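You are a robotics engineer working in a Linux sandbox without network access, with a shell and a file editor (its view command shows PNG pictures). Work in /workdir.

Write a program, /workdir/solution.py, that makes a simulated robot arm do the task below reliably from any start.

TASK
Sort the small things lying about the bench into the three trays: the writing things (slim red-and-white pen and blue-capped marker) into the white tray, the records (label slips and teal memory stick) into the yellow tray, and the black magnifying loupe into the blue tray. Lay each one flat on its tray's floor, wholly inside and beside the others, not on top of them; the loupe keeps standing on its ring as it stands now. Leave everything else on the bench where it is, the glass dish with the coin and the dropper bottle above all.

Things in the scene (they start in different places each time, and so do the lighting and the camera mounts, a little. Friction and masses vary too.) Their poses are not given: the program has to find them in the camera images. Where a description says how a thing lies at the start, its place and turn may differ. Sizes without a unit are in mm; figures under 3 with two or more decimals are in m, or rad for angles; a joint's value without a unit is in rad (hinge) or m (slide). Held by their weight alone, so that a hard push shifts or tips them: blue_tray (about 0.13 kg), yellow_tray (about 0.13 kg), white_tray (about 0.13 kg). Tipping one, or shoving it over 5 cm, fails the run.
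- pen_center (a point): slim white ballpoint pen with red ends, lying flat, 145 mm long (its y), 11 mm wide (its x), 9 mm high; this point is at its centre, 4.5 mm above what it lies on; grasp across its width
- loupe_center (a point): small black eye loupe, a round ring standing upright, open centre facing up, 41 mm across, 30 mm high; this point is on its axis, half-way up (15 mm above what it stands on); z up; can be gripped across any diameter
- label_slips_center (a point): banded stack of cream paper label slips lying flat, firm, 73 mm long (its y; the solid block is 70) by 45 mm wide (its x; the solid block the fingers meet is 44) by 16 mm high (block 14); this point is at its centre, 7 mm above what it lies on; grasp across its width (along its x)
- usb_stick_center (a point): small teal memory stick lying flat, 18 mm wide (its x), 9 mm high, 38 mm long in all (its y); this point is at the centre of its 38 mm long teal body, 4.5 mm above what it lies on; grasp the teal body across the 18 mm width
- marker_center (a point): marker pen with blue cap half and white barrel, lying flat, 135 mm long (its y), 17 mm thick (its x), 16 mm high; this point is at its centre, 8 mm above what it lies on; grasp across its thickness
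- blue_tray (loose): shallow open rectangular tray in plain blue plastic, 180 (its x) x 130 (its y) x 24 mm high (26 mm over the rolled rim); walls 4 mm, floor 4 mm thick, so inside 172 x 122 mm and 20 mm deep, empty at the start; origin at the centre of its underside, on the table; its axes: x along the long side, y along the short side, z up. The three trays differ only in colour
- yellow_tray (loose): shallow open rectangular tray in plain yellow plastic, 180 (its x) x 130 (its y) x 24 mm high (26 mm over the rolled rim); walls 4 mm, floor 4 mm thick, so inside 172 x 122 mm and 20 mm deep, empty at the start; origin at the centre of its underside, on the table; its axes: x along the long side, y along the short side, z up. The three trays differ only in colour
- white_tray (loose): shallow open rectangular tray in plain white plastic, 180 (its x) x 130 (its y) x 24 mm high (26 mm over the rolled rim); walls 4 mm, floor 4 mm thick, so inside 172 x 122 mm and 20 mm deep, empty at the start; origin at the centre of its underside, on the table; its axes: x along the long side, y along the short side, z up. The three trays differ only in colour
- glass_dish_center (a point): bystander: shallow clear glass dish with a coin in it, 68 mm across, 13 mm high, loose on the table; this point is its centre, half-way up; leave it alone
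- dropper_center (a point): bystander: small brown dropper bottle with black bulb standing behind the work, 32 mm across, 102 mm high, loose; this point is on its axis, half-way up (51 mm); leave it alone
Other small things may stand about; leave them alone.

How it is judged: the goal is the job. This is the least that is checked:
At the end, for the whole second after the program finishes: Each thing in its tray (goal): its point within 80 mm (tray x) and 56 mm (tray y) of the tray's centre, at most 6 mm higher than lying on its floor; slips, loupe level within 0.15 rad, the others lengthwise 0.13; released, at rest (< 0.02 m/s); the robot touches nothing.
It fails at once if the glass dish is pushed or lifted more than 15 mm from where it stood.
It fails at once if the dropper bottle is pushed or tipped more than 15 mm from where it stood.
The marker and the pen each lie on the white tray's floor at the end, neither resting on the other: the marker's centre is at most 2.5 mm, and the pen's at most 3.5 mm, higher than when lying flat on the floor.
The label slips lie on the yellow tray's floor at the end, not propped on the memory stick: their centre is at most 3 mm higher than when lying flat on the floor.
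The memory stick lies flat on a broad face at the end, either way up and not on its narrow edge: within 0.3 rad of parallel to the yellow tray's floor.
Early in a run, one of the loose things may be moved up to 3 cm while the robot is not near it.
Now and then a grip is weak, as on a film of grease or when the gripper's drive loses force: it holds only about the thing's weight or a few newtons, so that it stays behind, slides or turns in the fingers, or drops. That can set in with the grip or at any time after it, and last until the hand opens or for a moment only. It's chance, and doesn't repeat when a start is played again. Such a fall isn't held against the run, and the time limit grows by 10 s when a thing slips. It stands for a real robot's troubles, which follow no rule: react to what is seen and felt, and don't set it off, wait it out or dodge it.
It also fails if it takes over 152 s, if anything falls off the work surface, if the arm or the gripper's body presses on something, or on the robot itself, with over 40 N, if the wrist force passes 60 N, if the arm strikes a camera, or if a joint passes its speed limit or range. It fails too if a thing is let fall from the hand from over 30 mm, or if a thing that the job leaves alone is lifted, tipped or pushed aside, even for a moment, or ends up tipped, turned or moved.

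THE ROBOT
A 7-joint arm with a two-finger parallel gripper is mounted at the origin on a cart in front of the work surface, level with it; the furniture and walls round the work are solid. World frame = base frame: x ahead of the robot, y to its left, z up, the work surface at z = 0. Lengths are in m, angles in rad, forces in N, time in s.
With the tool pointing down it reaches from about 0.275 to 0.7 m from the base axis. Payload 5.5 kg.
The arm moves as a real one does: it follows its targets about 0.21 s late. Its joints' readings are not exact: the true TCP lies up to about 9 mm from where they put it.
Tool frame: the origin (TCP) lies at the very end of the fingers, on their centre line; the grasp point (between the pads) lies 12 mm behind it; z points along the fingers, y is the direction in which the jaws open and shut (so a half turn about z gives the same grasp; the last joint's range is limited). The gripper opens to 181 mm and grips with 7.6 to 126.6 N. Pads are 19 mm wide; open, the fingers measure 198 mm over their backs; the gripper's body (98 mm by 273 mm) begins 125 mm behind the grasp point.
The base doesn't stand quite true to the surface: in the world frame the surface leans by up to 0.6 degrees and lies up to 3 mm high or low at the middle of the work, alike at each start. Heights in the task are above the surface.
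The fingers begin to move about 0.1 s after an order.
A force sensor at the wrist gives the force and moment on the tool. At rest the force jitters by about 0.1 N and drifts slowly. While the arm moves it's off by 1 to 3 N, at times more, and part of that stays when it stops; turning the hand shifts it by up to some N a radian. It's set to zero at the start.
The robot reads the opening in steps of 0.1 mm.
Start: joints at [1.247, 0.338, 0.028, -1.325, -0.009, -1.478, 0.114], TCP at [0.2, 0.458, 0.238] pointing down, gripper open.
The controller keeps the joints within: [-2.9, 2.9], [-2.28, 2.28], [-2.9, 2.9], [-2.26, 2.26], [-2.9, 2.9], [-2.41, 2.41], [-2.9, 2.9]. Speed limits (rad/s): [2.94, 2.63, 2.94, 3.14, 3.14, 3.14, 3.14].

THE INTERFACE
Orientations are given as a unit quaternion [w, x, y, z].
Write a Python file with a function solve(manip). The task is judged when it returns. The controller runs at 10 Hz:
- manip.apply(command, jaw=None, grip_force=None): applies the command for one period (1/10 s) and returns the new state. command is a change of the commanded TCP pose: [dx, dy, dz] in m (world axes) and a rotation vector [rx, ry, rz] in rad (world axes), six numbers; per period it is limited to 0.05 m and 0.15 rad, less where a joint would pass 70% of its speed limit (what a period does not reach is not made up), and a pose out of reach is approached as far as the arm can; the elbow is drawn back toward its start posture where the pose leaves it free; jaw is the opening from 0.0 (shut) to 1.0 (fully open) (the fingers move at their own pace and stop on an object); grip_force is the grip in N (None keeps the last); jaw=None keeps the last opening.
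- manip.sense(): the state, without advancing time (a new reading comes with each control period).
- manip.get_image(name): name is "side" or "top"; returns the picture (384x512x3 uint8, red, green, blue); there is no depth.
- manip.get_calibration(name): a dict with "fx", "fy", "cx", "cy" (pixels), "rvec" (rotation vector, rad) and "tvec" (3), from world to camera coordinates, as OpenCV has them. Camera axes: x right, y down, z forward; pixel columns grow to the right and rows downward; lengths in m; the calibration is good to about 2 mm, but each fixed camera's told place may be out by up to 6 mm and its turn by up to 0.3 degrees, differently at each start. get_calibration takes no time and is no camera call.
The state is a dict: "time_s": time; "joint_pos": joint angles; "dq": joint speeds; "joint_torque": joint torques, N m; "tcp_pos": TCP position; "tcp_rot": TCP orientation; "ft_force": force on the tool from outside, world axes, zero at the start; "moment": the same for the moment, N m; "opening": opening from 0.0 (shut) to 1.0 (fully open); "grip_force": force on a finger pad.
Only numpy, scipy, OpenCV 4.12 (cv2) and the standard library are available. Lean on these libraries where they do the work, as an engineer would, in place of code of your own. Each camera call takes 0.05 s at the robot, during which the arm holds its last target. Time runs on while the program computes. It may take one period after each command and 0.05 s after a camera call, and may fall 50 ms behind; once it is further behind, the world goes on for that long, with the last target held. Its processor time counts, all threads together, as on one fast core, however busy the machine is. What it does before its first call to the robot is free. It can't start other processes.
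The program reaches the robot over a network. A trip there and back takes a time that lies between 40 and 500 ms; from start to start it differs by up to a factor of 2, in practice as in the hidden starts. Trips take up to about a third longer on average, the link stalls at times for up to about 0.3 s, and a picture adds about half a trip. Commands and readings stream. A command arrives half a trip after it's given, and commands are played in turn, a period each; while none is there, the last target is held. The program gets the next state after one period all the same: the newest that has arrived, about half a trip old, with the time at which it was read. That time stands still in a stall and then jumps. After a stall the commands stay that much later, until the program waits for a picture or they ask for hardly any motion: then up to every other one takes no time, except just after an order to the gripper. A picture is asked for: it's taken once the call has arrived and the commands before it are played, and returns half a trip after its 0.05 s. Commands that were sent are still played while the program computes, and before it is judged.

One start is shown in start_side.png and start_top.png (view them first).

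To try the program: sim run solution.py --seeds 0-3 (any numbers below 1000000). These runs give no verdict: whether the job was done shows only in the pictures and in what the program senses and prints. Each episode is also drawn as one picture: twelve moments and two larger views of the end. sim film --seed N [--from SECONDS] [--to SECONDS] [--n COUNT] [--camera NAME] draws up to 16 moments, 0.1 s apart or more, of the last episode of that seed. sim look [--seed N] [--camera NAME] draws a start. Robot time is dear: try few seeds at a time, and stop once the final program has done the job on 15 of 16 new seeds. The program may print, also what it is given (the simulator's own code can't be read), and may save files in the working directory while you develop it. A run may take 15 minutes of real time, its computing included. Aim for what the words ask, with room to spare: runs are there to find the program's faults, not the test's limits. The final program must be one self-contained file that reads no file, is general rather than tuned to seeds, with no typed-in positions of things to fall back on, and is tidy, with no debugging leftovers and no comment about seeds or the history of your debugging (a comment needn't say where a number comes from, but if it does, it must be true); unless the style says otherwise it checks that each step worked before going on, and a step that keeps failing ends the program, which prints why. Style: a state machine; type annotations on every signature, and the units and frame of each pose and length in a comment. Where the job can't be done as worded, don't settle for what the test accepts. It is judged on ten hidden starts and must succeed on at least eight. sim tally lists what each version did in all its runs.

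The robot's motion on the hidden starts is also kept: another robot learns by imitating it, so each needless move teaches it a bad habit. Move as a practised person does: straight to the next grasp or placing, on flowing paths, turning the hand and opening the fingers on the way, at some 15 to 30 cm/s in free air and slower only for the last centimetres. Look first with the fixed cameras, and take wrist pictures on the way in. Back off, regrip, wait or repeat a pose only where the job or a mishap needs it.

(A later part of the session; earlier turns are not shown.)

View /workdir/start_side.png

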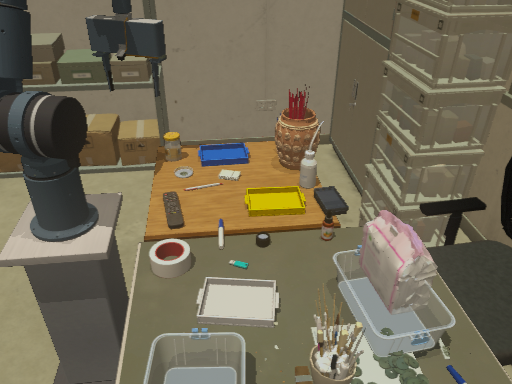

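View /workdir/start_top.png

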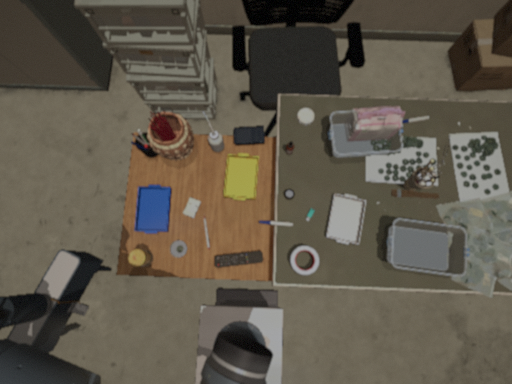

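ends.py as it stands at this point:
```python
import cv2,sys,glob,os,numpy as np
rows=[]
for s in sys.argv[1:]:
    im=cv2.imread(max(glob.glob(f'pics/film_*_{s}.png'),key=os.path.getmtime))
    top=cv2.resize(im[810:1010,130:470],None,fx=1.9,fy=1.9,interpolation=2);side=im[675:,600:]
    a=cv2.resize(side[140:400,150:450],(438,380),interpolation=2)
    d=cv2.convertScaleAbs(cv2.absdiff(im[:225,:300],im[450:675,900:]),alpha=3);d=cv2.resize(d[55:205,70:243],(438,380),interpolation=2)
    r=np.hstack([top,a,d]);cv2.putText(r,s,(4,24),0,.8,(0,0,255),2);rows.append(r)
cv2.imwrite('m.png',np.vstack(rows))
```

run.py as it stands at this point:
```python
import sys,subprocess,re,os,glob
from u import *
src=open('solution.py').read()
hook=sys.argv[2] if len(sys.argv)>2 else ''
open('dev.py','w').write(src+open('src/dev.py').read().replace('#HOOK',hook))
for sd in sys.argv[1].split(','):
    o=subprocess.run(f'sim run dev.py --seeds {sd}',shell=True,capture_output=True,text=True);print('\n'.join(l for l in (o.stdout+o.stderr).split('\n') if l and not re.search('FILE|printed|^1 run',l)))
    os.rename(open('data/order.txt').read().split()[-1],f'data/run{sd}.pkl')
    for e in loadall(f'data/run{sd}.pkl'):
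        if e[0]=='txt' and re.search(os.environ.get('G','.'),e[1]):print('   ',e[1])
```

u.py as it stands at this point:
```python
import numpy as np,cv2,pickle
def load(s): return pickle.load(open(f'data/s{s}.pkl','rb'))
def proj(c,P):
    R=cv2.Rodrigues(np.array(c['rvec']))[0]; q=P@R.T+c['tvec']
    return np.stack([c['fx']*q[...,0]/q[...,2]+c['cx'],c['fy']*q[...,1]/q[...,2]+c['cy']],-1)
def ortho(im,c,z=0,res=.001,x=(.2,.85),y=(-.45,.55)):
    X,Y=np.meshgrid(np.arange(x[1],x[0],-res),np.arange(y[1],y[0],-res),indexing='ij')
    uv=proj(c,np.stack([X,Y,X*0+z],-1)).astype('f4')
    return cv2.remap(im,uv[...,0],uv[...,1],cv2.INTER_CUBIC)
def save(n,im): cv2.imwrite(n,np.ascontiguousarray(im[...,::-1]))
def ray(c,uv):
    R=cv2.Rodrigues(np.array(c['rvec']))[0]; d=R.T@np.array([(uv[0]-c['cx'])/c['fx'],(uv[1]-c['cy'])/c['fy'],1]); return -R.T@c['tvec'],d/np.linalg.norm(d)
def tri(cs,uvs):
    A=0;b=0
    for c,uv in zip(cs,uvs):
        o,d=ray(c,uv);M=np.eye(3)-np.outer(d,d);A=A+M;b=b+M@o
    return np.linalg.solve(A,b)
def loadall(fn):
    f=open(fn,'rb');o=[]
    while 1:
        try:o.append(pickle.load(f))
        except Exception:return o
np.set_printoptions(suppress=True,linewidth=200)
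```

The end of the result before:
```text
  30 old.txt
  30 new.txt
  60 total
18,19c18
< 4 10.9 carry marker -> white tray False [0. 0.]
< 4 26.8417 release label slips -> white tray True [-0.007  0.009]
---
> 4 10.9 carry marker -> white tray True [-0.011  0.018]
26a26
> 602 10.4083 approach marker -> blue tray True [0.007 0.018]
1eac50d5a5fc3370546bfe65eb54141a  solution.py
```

```bash
cd /workdir; sim run solution.py --seeds 700-703 | grep -v 'drawn\|printed'; python3 ends.py 700 701 702 703
```

View /workdir/m.png

```text
seed 700: ran (47.72 s, 1.15 s of it while the program computed)
  peaks (forces smoothed over 0.04 s; joint_speed as a share of its limit): {'wrist_N': 23.03, 'joint_speed': 0.47}
    All five things are in their trays.
seed 701: ran (47.26 s, 1.02 s of it while the program computed)
  peaks (forces smoothed over 0.04 s; joint_speed as a share of its limit): {'wrist_N': 26.84, 'joint_speed': 0.51}
    All five things are in their trays.
seed 702: ran (46.98 s, 1.18 s of it while the program computed)
  peaks (forces smoothed over 0.04 s; joint_speed as a share of its limit): {'wrist_N': 17.83, 'joint_speed': 0.5}
    All five things are in their trays.
seed 703: ran (46.94 s, 1.29 s of it while the program computed)
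  peaks (forces smoothed over 0.04 s; joint_speed as a share of its limit): {'wrist_N': 51.01, 'joint_speed': 0.44}
    24.0 s: the loupe slipped out
    All five things are in their trays.
4 run
```

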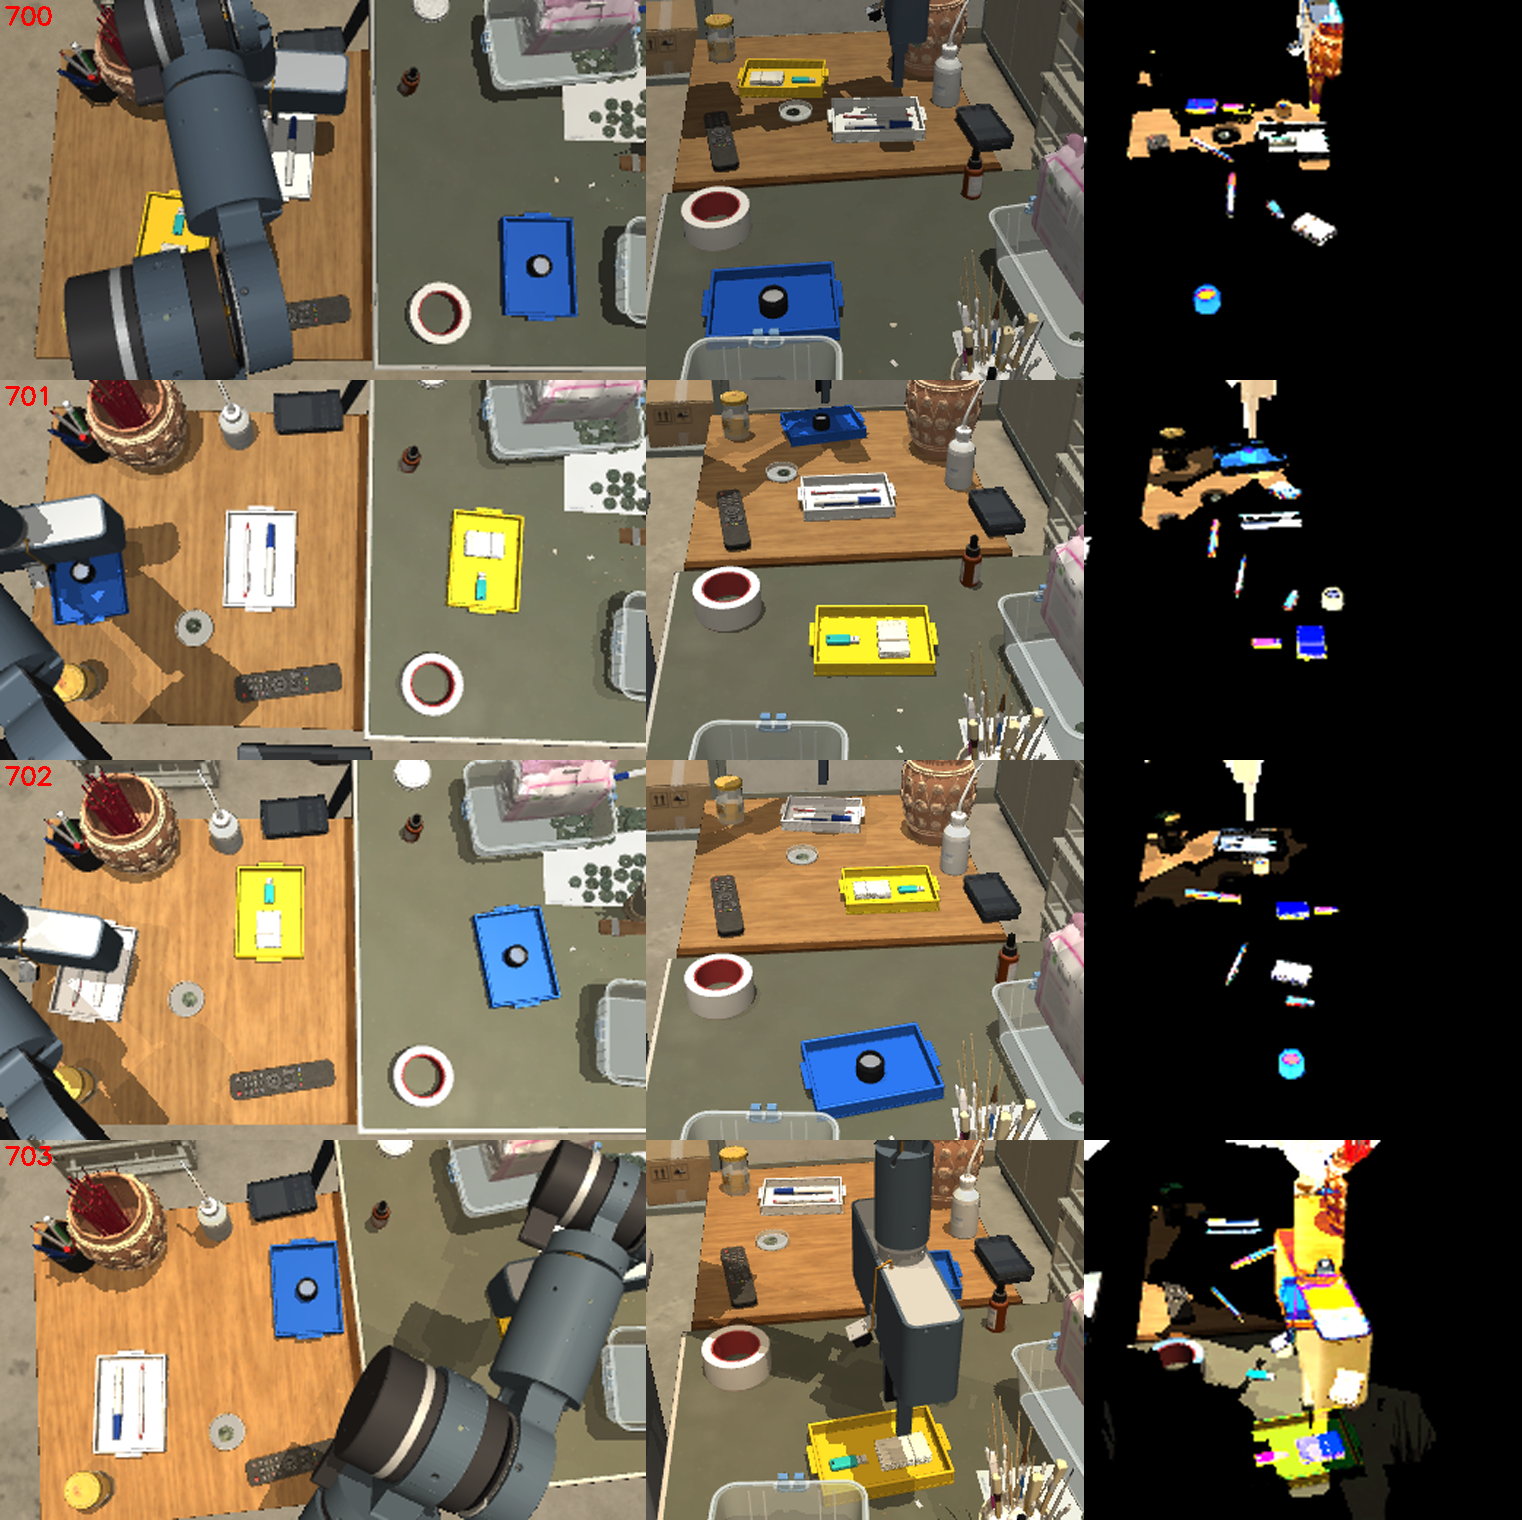

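```bash
cd /workdir; G='!!!|FIX|GONE|reach|lay|upd' python3 run.py 703 | cut -c1-160; python3 - <<'E'
from u import *
for e in loadall('data/run703.pkl'):
    if e[0]=='ap' and np.linalg.norm(e[3]['ft_force'])>10:print(e[3]['time_s'],e[3]['tcp_pos'].round(4),e[3]['ft_force'].round(1))
E
sed -n '/^class Hand/,/^class State/p' solution.py
```

```text
seed 703: ran (43.68 s, 1.12 s of it while the program computed)
  peaks (forces smoothed over 0.04 s; joint_speed as a share of its limit): {'wrist_N': 25.14, 'joint_speed': 0.44}
    All five things are in their trays.
seed 703 drawn, picture: /workdir/pics/film_147_703.png
    1.0   upd [0.5 1. ] True 1.0787
    1.0   upd [-0.25  0.5 ] True 0.35
    4.2   upd [-1.25  0.  ] True 0.35
    8.0   upd [-0.65] True 0.0003
    8.1 reach -> CLOSE pen gap 39.0 z 2.2 
    12.6   upd [-0.21] True 0.0012
    12.6 lay -> RELEASE pen gap 8.8 z 9.5 
    15.6 reach -> CLOSE marker gap 45.0 z 6.9 
    19.0 lay -> RELEASE marker gap 15.1 z 9.2 
    22.8 reach -> CLOSE loupe gap 65.1 z 14.3 
    26.0 lay -> RELEASE loupe gap 39.9 z 16.7 
    29.4 reach -> CLOSE memory stick gap 46.0 z 6.7 
    32.9 lay -> RELEASE memory stick gap 17.9 z 10.7 
    36.2 reach -> CLOSE label slips gap 71.9 z 10.9 
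    39.9 lay -> RELEASE label slips gap 44.9 z 13.4 
    42.2   FIX loupe top [0.657, -0.031, 0.004, 0.0] 0.84 1.0
    42.3   FIX pen top [0.47, 0.3, 0.004, 3.065] 0.84 1.0
7.95 [ 0.4383 -0.017   0.0022] [ 0.2  0.9 10.1]
8.0583 [ 0.4383 -0.017   0.0022] [-1.   1.5 15.5]
8.7083 [ 0.4397 -0.0168  0.0056] [ 5.2  1.7 10.7]
8.7917 [ 0.4397 -0.0168  0.0055] [ 3.8  2.6 17. ]
8.9167 [ 0.4396 -0.0168  0.0055] [ 4.8  2.9 11.2]
12.6667 [0.4721 0.2954 0.0094] [ 2.6  3.8 17.4]
40.1083 [ 0.5666 -0.4615  0.013 ] [-2.2  3.8 18.1]
40.225 [ 0.5666 -0.4615  0.0128] [-3.6  5.3 28.5]
40.325 [ 0.5666 -0.4615  0.0126] [-2.6  4.6 25.3]
class Hand:
    """Streams hand poses to the robot. Its poses are as the joints read them, not the true ones."""

    def __init__(self, manip: Any) -> None:
        self.manip = manip
        self.state = manip.sense()
        self.rotation = Rotation.from_quat(self.state["tcp_rot"], scalar_first=True)  # commanded
        heading = self.rotation.apply([1.0, 0.0, 0.0])
        self.pose = np.r_[self.state["tcp_pos"], np.arctan2(heading[1], heading[0]), 0.0]  # commanded
        self.ordered_gap = JAW_SPAN  # m
        self.lifts = [0.0] * 5  # the latest upward forces on the tool (N)
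        self.stalled = False  # no new reading came in the last period

    @property
    def gap(self) -> float:
        """Opening of the jaws (m)."""
        return self.state["opening"] * JAW_SPAN

    @property
    def z(self) -> float:
        """Height of the TCP as read (m, world)."""
        return self.state["tcp_pos"][2]

    @property
    def is_up(self) -> bool:
        """Whether the fingers are above the trays, and so free to open."""
        return self.z > 0.03

    def is_over(self, pose: Array) -> bool:
        """Whether the hand has arrived over a hand pose, and is lower than it travels."""
        return np.linalg.norm(self.state["tcp_pos"][:2] - pose[:2]) < 0.02 and self.z < TRAVEL_Z

    @property
    def push(self) -> float:
        """How much the upward force (N) has just risen."""
        return self.lifts[-1] - float(np.median(self.lifts[:-1]))

    def step(self, pose: Array, gap: float | None = None) -> None:
        """Command a hand pose, and a jaw opening (m), for one period."""
        rotation = hand_rotation(pose)
        command = np.r_[pose[:3] - self.pose[:3], (rotation * self.rotation.inv()).as_rotvec()]
        if gap is None or gap == self.ordered_gap:
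            state = self.manip.apply(command)
        else:
            state = self.manip.apply(command, gap / JAW_SPAN, GRIP_FORCE)
            self.ordered_gap = gap
        self.stalled = state["time_s"] - self.state["time_s"] < PERIOD / 4
        self.state, self.pose, self.rotation = state, pose.copy(), rotation
        self.lifts = self.lifts[1:] + [state["ft_force"][2]]

    def step_z(self, z: float, gap: float | None = None) -> None:
        """Command a TCP height (m), and a jaw opening (m), for one period."""
        self.step(np.r_[self.pose[:2], z, self.pose[3:]], gap)

    def descent(self, path: Array, creep_z: float, creep: float, gap: float | None = None) -> Iterator[bool]:
        """Follow a path, slowing its last drop to `creep` (m/s) by height `creep_z` (m).

        The jaws go to `gap` (m) on the way. The arm is stiff and lags, so only a creep makes a touch gentle.
        Yields after each period whether the hand is slow enough to feel a light touch.
        """
        poses, end = iter(path), path[-1]
        while not np.allclose(self.pose, end, rtol=0.0, atol=1e-7):
            pose = next(poses, end).copy()
            above = max(self.pose[2] - creep_z, 0.0)
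            slow = above < 0.002
            sink = 0.0 if slow and self.stalled else (creep + 3.5 * above) * PERIOD
            pose[2] = max(pose[2], self.pose[2] - sink)
            sinking = pose[2] <= self.pose[2]
            self.step(pose, gap if self.is_up else None)
            yield slow and sinking

    def settling(self, within: float) -> Iterator[bool]:
        """Hold the command until the arm has sunk to `within` (m) of it; yields as `descent` does."""
        for _ in range(6):
            if self.z < self.pose[2] + within:
                return
            self.step(self.pose)
            yield True


# ---------------------------------------------------------------- the job

class State(Enum):
```

```bash
cd /workdir; sim run solution.py --seeds 704-707 | grep -v 'drawn\|printed'; python3 ends.py 704 705 706 707
```

View /workdir/m.png

```text
seed 704: ran (44.74 s, 1.05 s of it while the program computed)
  peaks (forces smoothed over 0.04 s; joint_speed as a share of its limit): {'wrist_N': 19.62, 'joint_speed': 0.36}
    All five things are in their trays.
seed 705: ran (53.49 s, 1.54 s of it while the program computed)
  peaks (forces smoothed over 0.04 s; joint_speed as a share of its limit): {'wrist_N': 27.8, 'joint_speed': 0.47}
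    All five things are in their trays.
seed 706: ran (49.35 s, 1.12 s of it while the program computed)
  peaks (forces smoothed over 0.04 s; joint_speed as a share of its limit): {'wrist_N': 21.18, 'joint_speed': 0.56}
    All five things are in their trays.
seed 707: ran (46.23 s, 0.95 s of it while the program computed)
  peaks (forces smoothed over 0.04 s; joint_speed as a share of its limit): {'wrist_N': 21.61, 'joint_speed': 0.53}
    All five things are in their trays.
4 run
```

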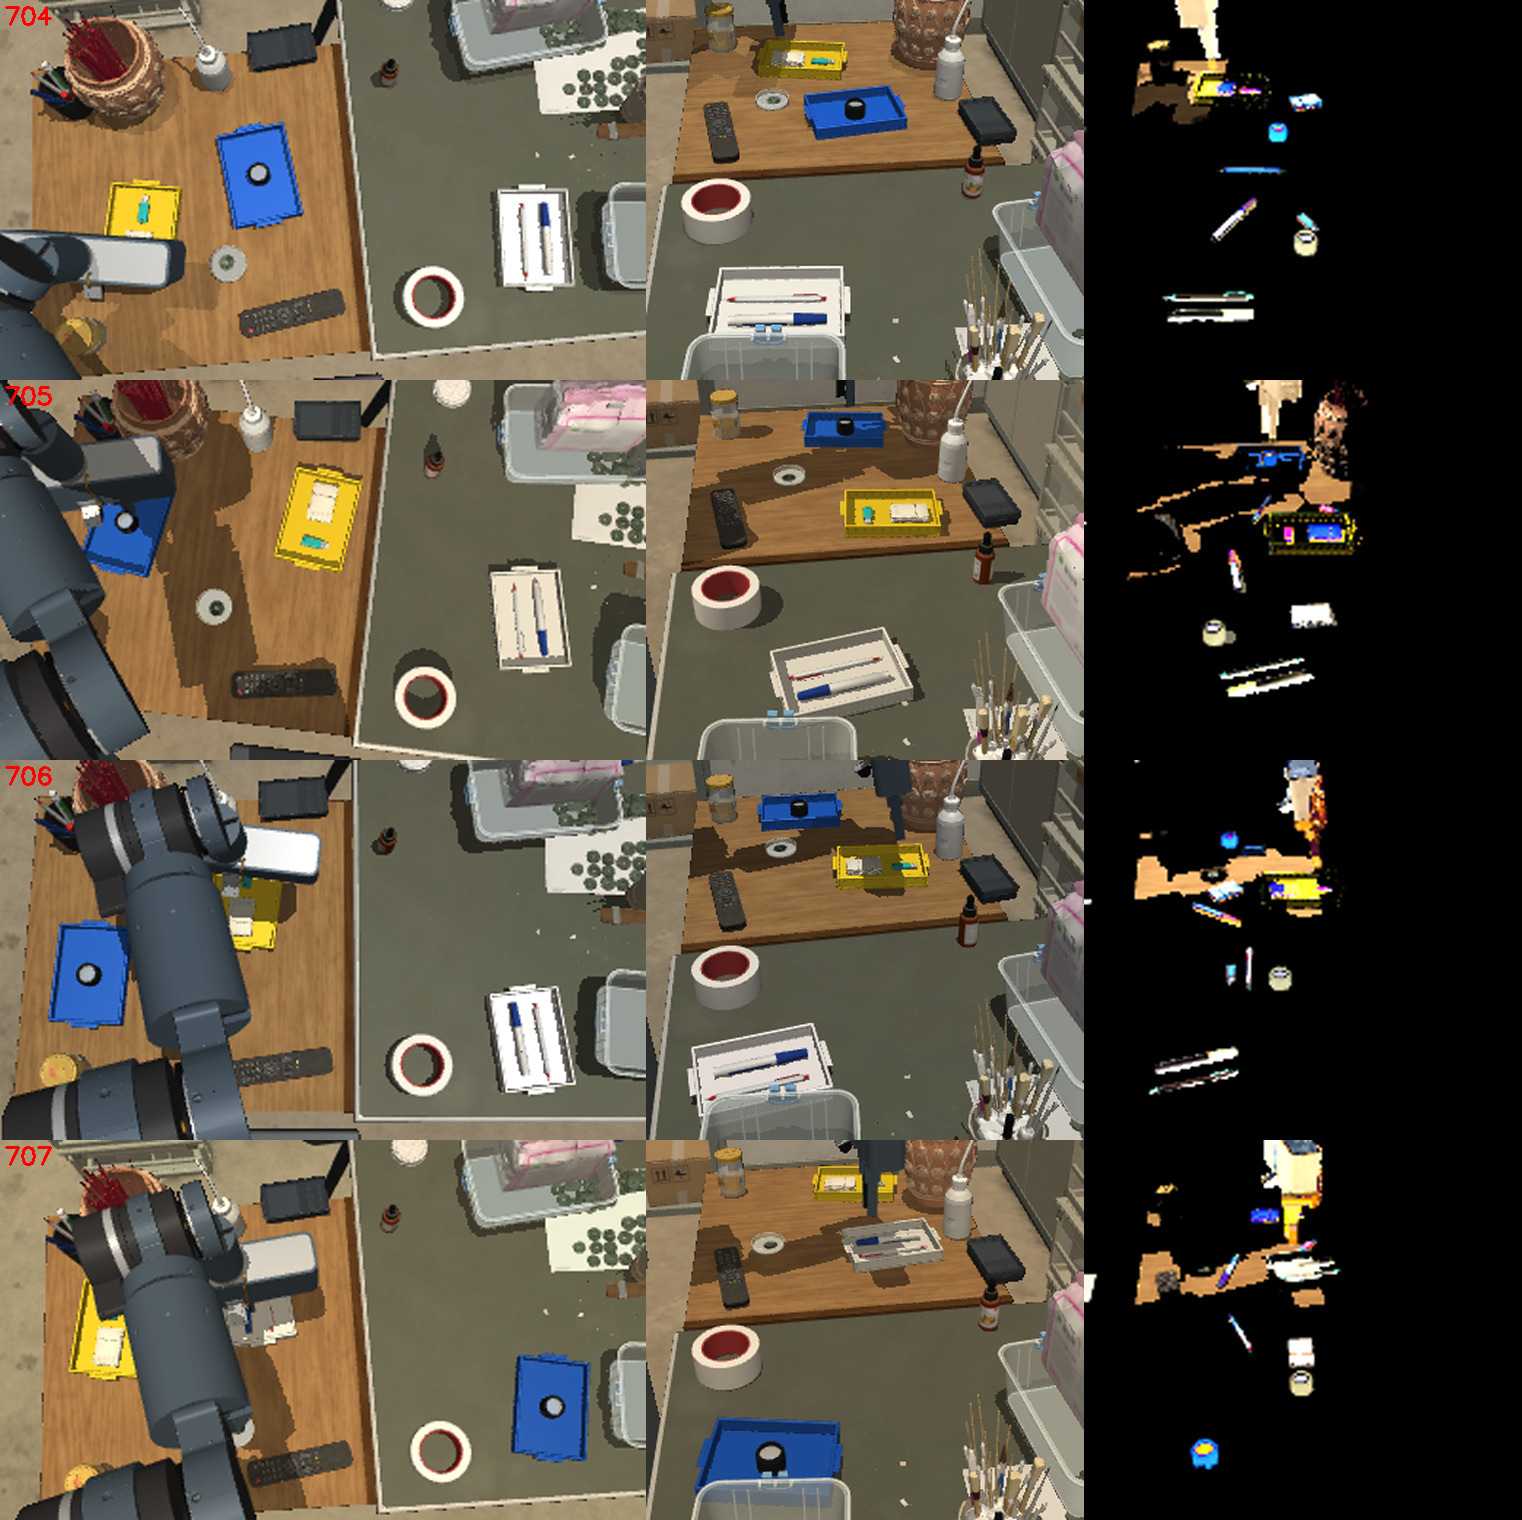

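```bash
cd /workdir; P=$(sim film --seed 707 --camera side --from 34 --to 42 --n 4 | awk '{print $2}'); cp $P f.png; sim run solution.py --seeds 708-711 | grep -v 'drawn\|printed'; python3 ends.py 708 709 710 711
```

View /workdir/f.png

View /workdir/m.png

```text
seed 708: ran (56.68 s, 1.28 s of it while the program computed)
  peaks (forces smoothed over 0.04 s; joint_speed as a share of its limit): {'wrist_N': 22.18, 'joint_speed': 0.49}
    9.6 s: the marker slipped out
    15.1 s: the marker slipped out
    All five things are in their trays.
seed 709: ran (43.33 s, 1.32 s of it while the program computed)
  peaks (forces smoothed over 0.04 s; joint_speed as a share of its limit): {'wrist_N': 25.61, 'joint_speed': 0.32}
    All five things are in their trays.
seed 710: ran (45.87 s, 0.97 s of it while the program computed)
  peaks (forces smoothed over 0.04 s; joint_speed as a share of its limit): {'wrist_N': 23.52, 'joint_speed': 0.53}
    All five things are in their trays.
seed 711: ran (52.86 s, 1.83 s of it while the program computed)
  peaks (forces smoothed over 0.04 s; joint_speed as a share of its limit): {'wrist_N': 22.49, 'joint_speed': 0.44}
    18.6 s: the label slips does not go down into the yellow tray
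    43.3 s: the loupe slipped out
    All five things are in their trays.
4 run
```

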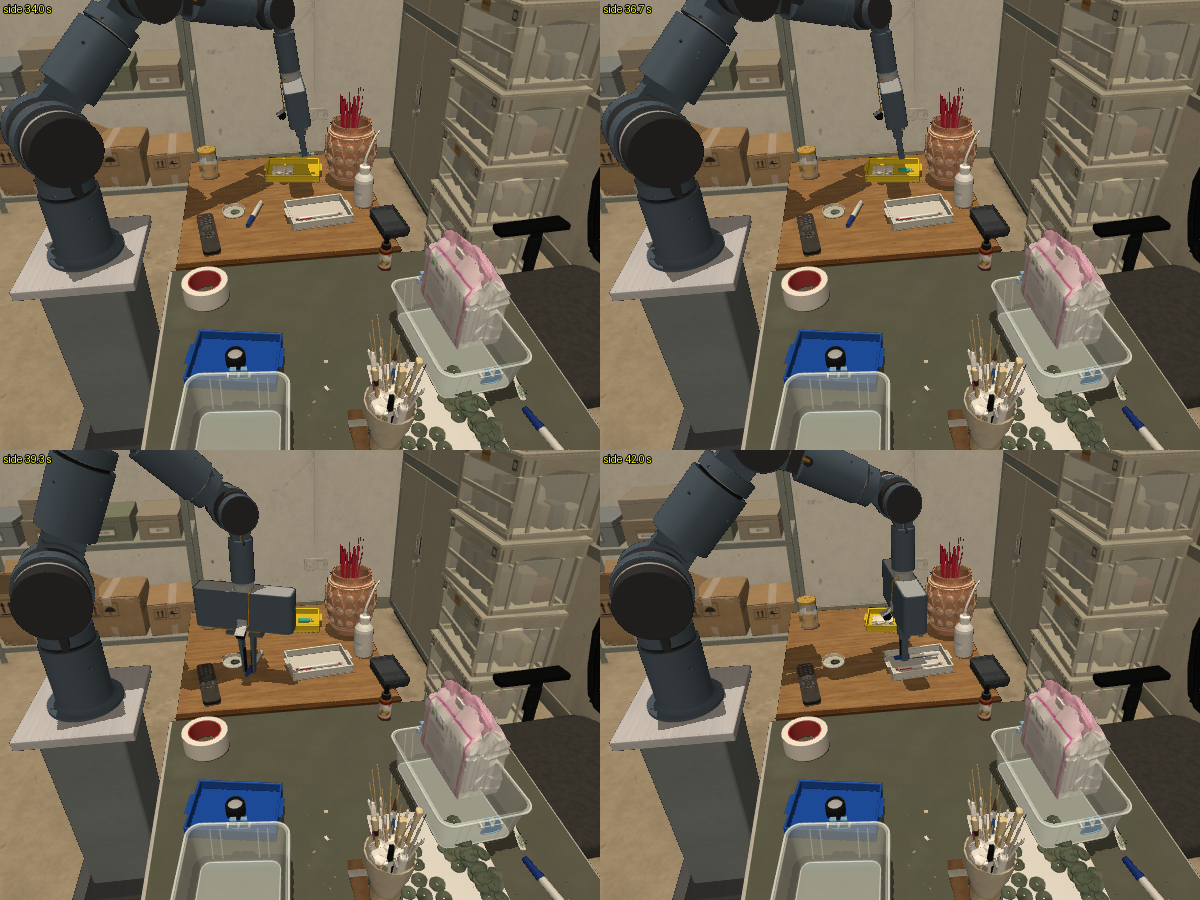

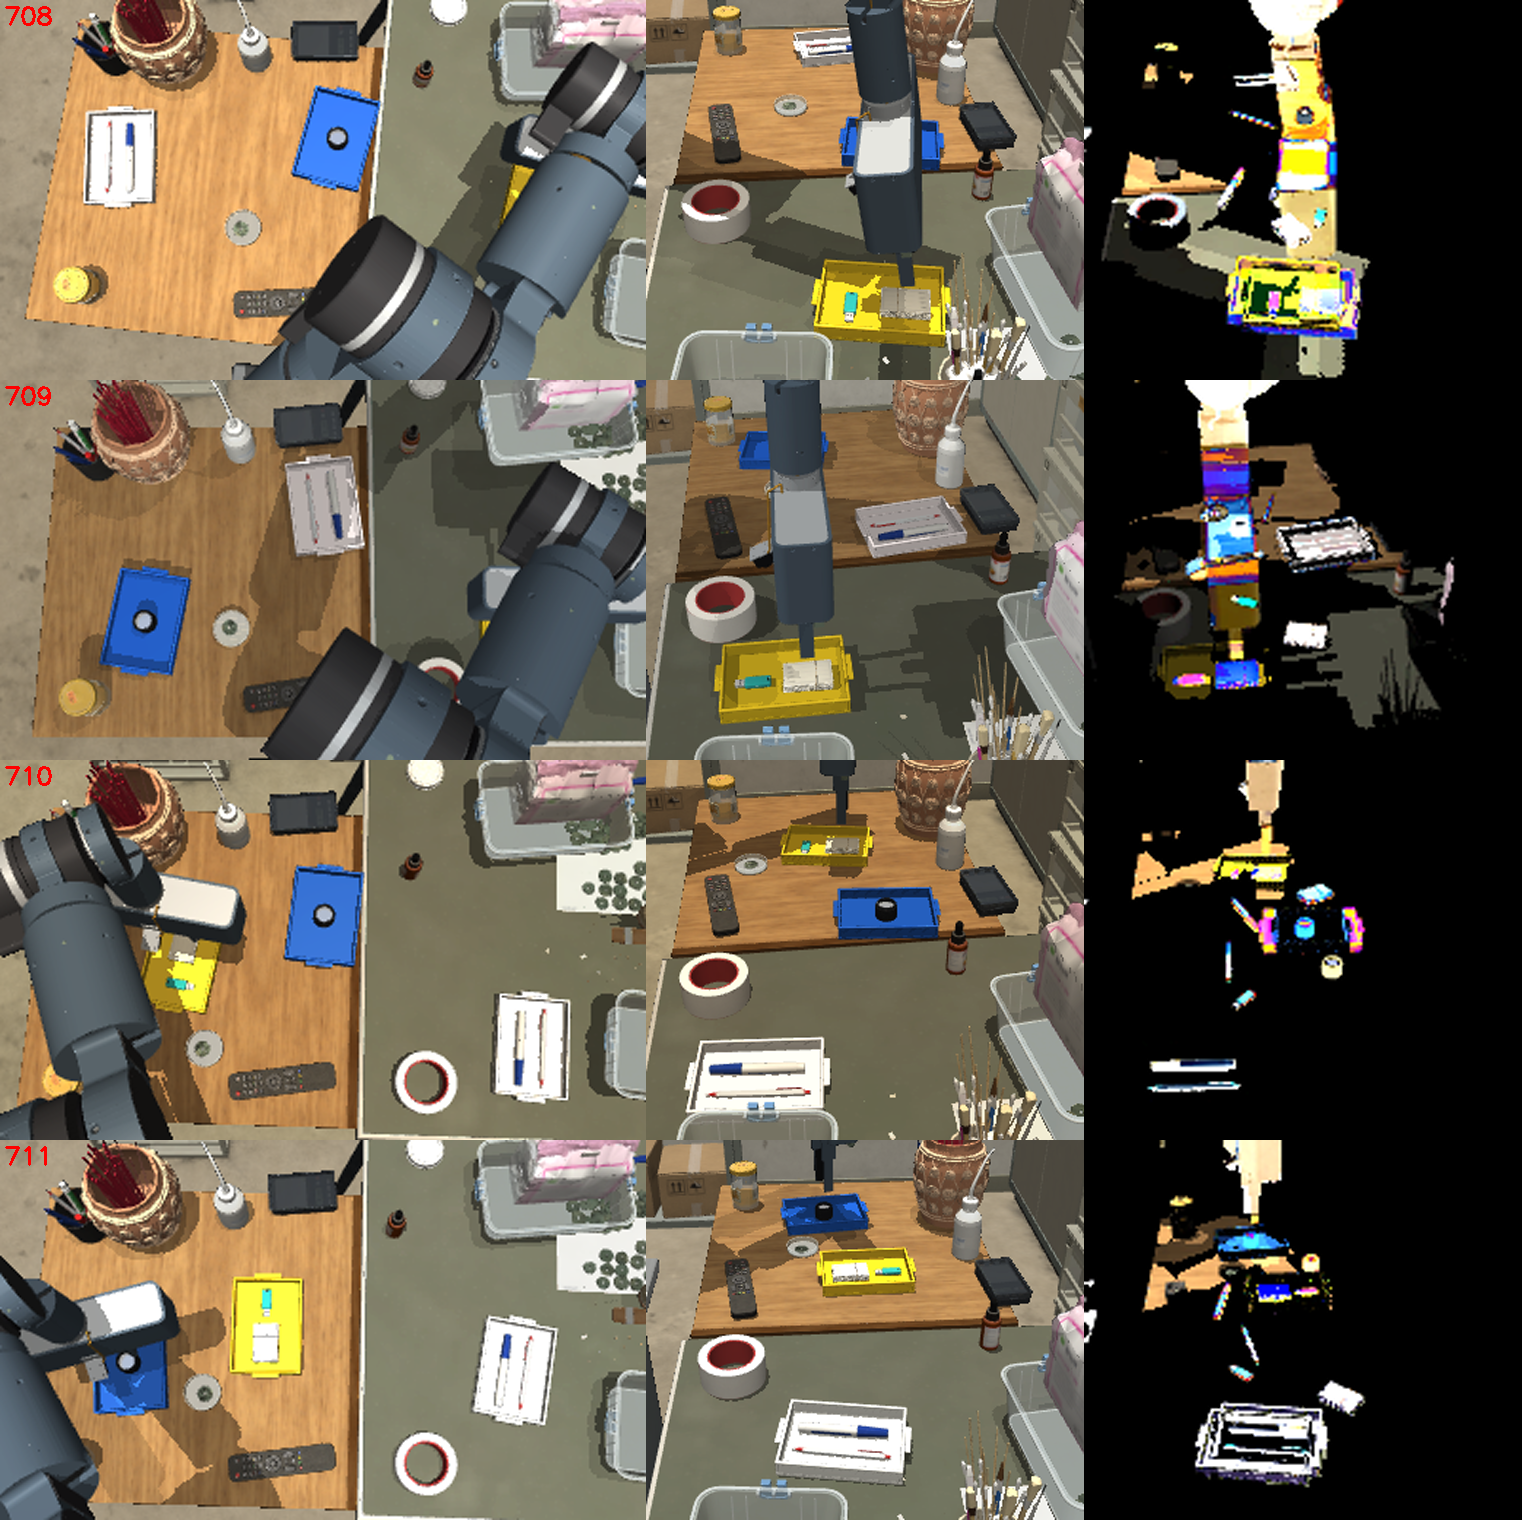

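```bash
cd /workdir; P=$(sim film --seed 711 --camera side --from 15 --to 20.5 --n 9 | awk '{print $2}'); cp $P f.png; sim run solution.py --seeds 712-715 | grep -v 'drawn\|printed'; python3 ends.py 712 713 714 715
```

View /workdir/f.png

View /workdir/m.png

```text
seed 712: ran (46.61 s, 1.18 s of it while the program computed)
  peaks (forces smoothed over 0.04 s; joint_speed as a share of its limit): {'wrist_N': 20.63, 'joint_speed': 0.46}
    All five things are in their trays.
seed 713: ran (45.96 s, 1.68 s of it while the program computed)
  peaks (forces smoothed over 0.04 s; joint_speed as a share of its limit): {'wrist_N': 27.06, 'joint_speed': 0.54}
    All five things are in their trays.
seed 714: ran (46.35 s, 0.98 s of it while the program computed)
  peaks (forces smoothed over 0.04 s; joint_speed as a share of its limit): {'wrist_N': 23.67, 'joint_speed': 0.44}
    All five things are in their trays.
seed 715: ran (48.01 s, 1.37 s of it while the program computed)
  peaks (forces smoothed over 0.04 s; joint_speed as a share of its limit): {'wrist_N': 23.48, 'joint_speed': 0.43}
    All five things are in their trays.
4 run
```

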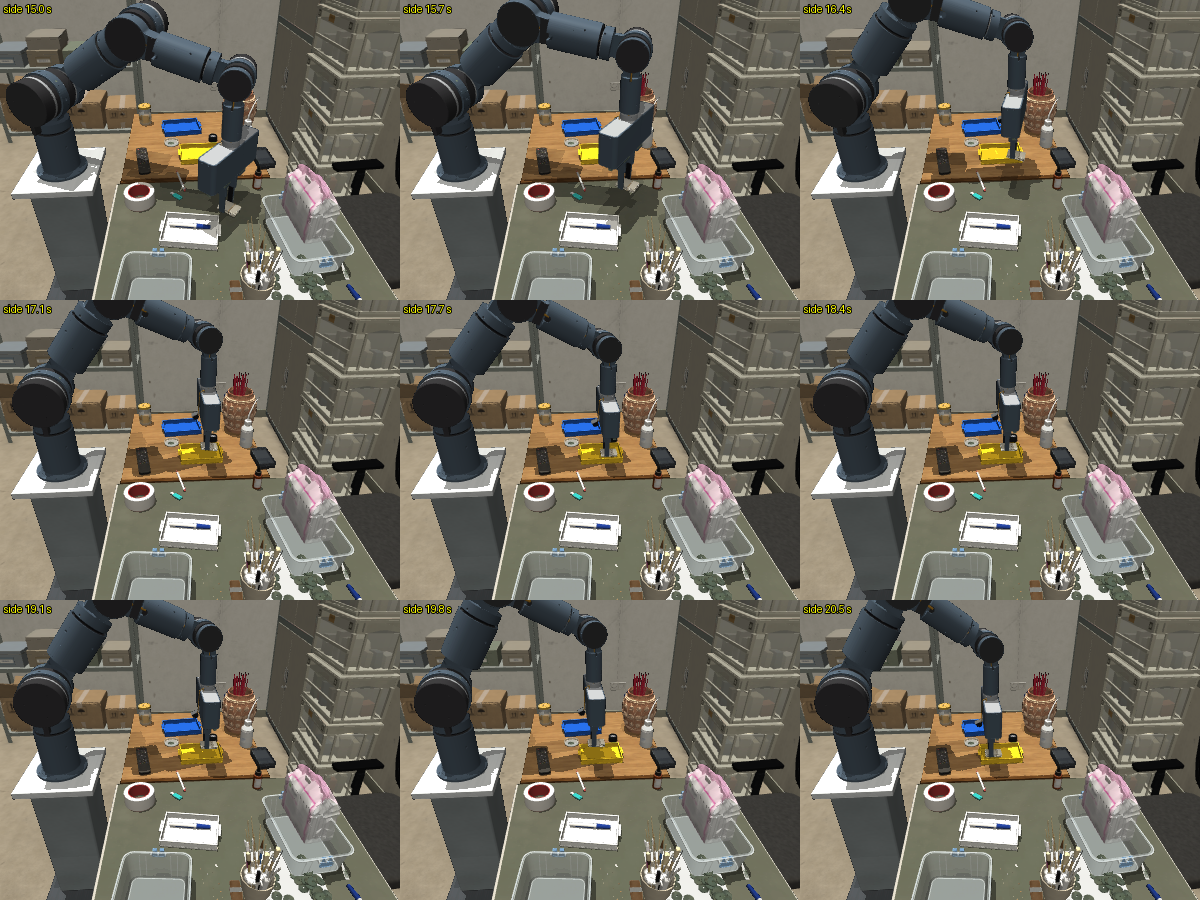

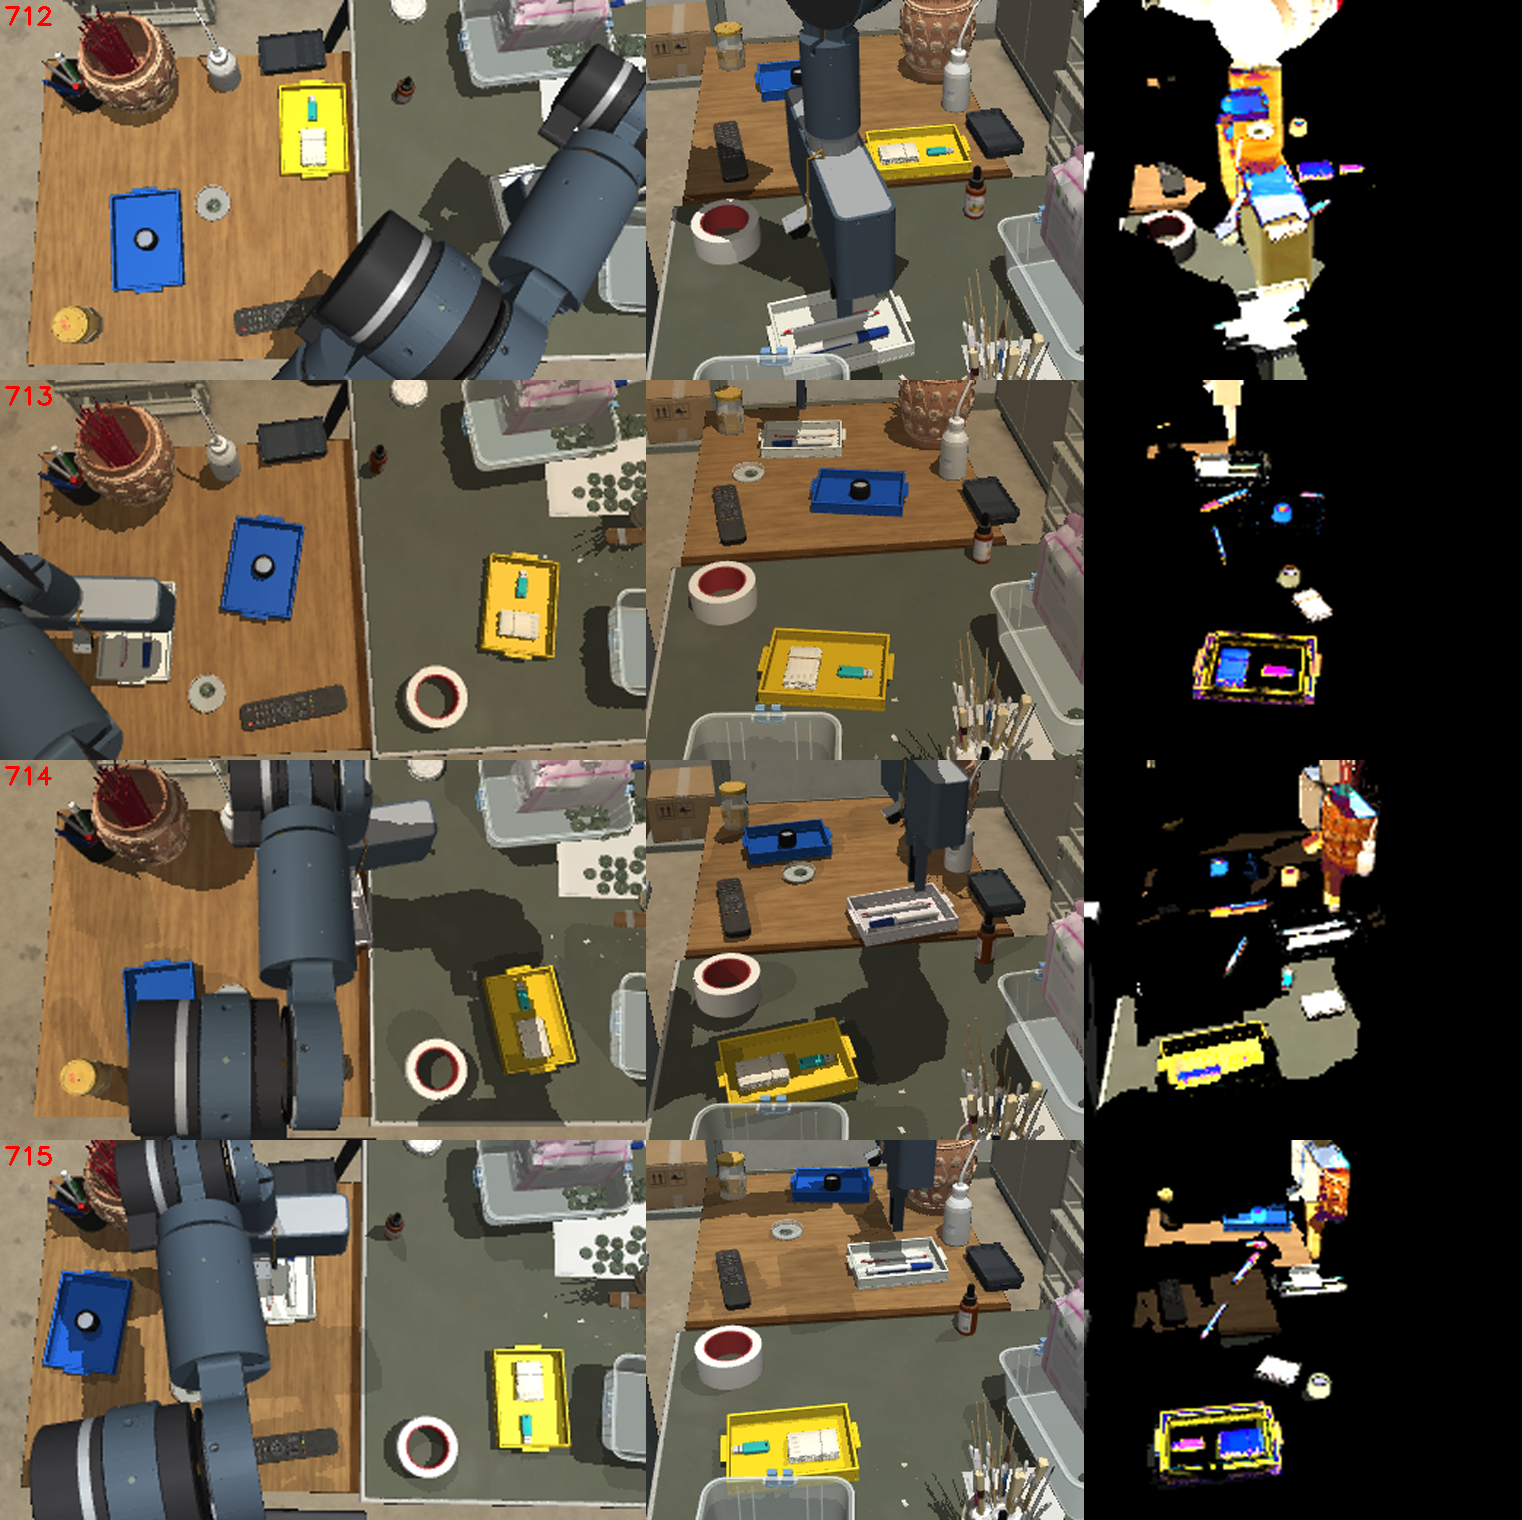

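```bash
cd /workdir; md5sum solution.py; sim tally | tail -25; grep -n -i "seed\|debug\|open(\|pickle" solution.py; grep -n "^import\|^from" solution.py; python3 - <<'E'
import ast
t=ast.parse(open('solution.py').read())
print('unannotated:',[f.name for f in ast.walk(t) if isinstance(f,ast.FunctionDef) and (f.returns is None or any(a.annotation is None and a.arg!='self' for a in f.args.args))])
E
```

```text
1eac50d5a5fc3370546bfe65eb54141a  solution.py
versions 1-16: 106 runs
version 17, dev.py: 2 runs, on seeds 105,203; peak wrist force 30 N, highest fall 0 mm, largest shift of a thing to be left alone 0 mm
version 18, solution.py: 8 runs, on seeds 300-307; peak wrist force 35 N, highest fall 32 mm, largest shift of a thing to be left alone 0 mm
version 19, dev.py: 2 runs, on seeds 305-306; peak wrist force 31 N, highest fall 0 mm, largest shift of a thing to be left alone 0 mm
version 20, solution.py: 8 runs, on seeds 400-407; peak wrist force 48 N, highest fall 0 mm, largest shift of a thing to be left alone 0 mm
version 21, dev.py: 1 runs, on seeds 404; peak wrist force 53 N, highest fall 0 mm, largest shift of a thing to be left alone 0 mm
version 22, dev.py: 2 runs, on seeds 404,500; peak wrist force 62 N, highest fall 0 mm, largest shift of a thing to be left alone 0 mm
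version 23, solution.py: 4 runs, on seeds 500-503; peak wrist force 67 N, highest fall 0 mm, largest shift of a thing to be left alone 0 mm
version 24, dev.py: 3 runs, on seeds 211,259,500; peak wrist force 24 N, highest fall 0 mm, largest shift of a thing to be left alone 0 mm
version 25, solution.py: 5 runs, on seeds 500,600-603; peak wrist force 31 N, highest fall 0 mm, largest shift of a thing to be left alone 0 mm
version 26, dev.py: 1 runs, on seeds 602; peak wrist force 34 N, highest fall 0 mm, largest shift of a thing to be left alone 0 mm
version 27, solution.py as it stands: 16 runs, on seeds 700-715; peak wrist force 51 N, highest fall 0 mm, largest shift of a thing to be left alone 0 mm
version 28, dev.py: 1 runs, on seeds 703; peak wrist force 25 N, highest fall 1 mm, largest shift of a thing to be left alone 0 mm
18:import itertools
19:from dataclasses import dataclass
20:from enum import Enum, auto
21:from functools import cached_property
22:from typing import Any, Iterator
24:import cv2
25:import numpy as np
26:from scipy.ndimage import gaussian_filter1d, map_coordinates, minimum_filter1d, percentile_filter
27:from scipy.optimize import minimize
28:from scipy.spatial.transform import Rotation
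unannotated: []
```

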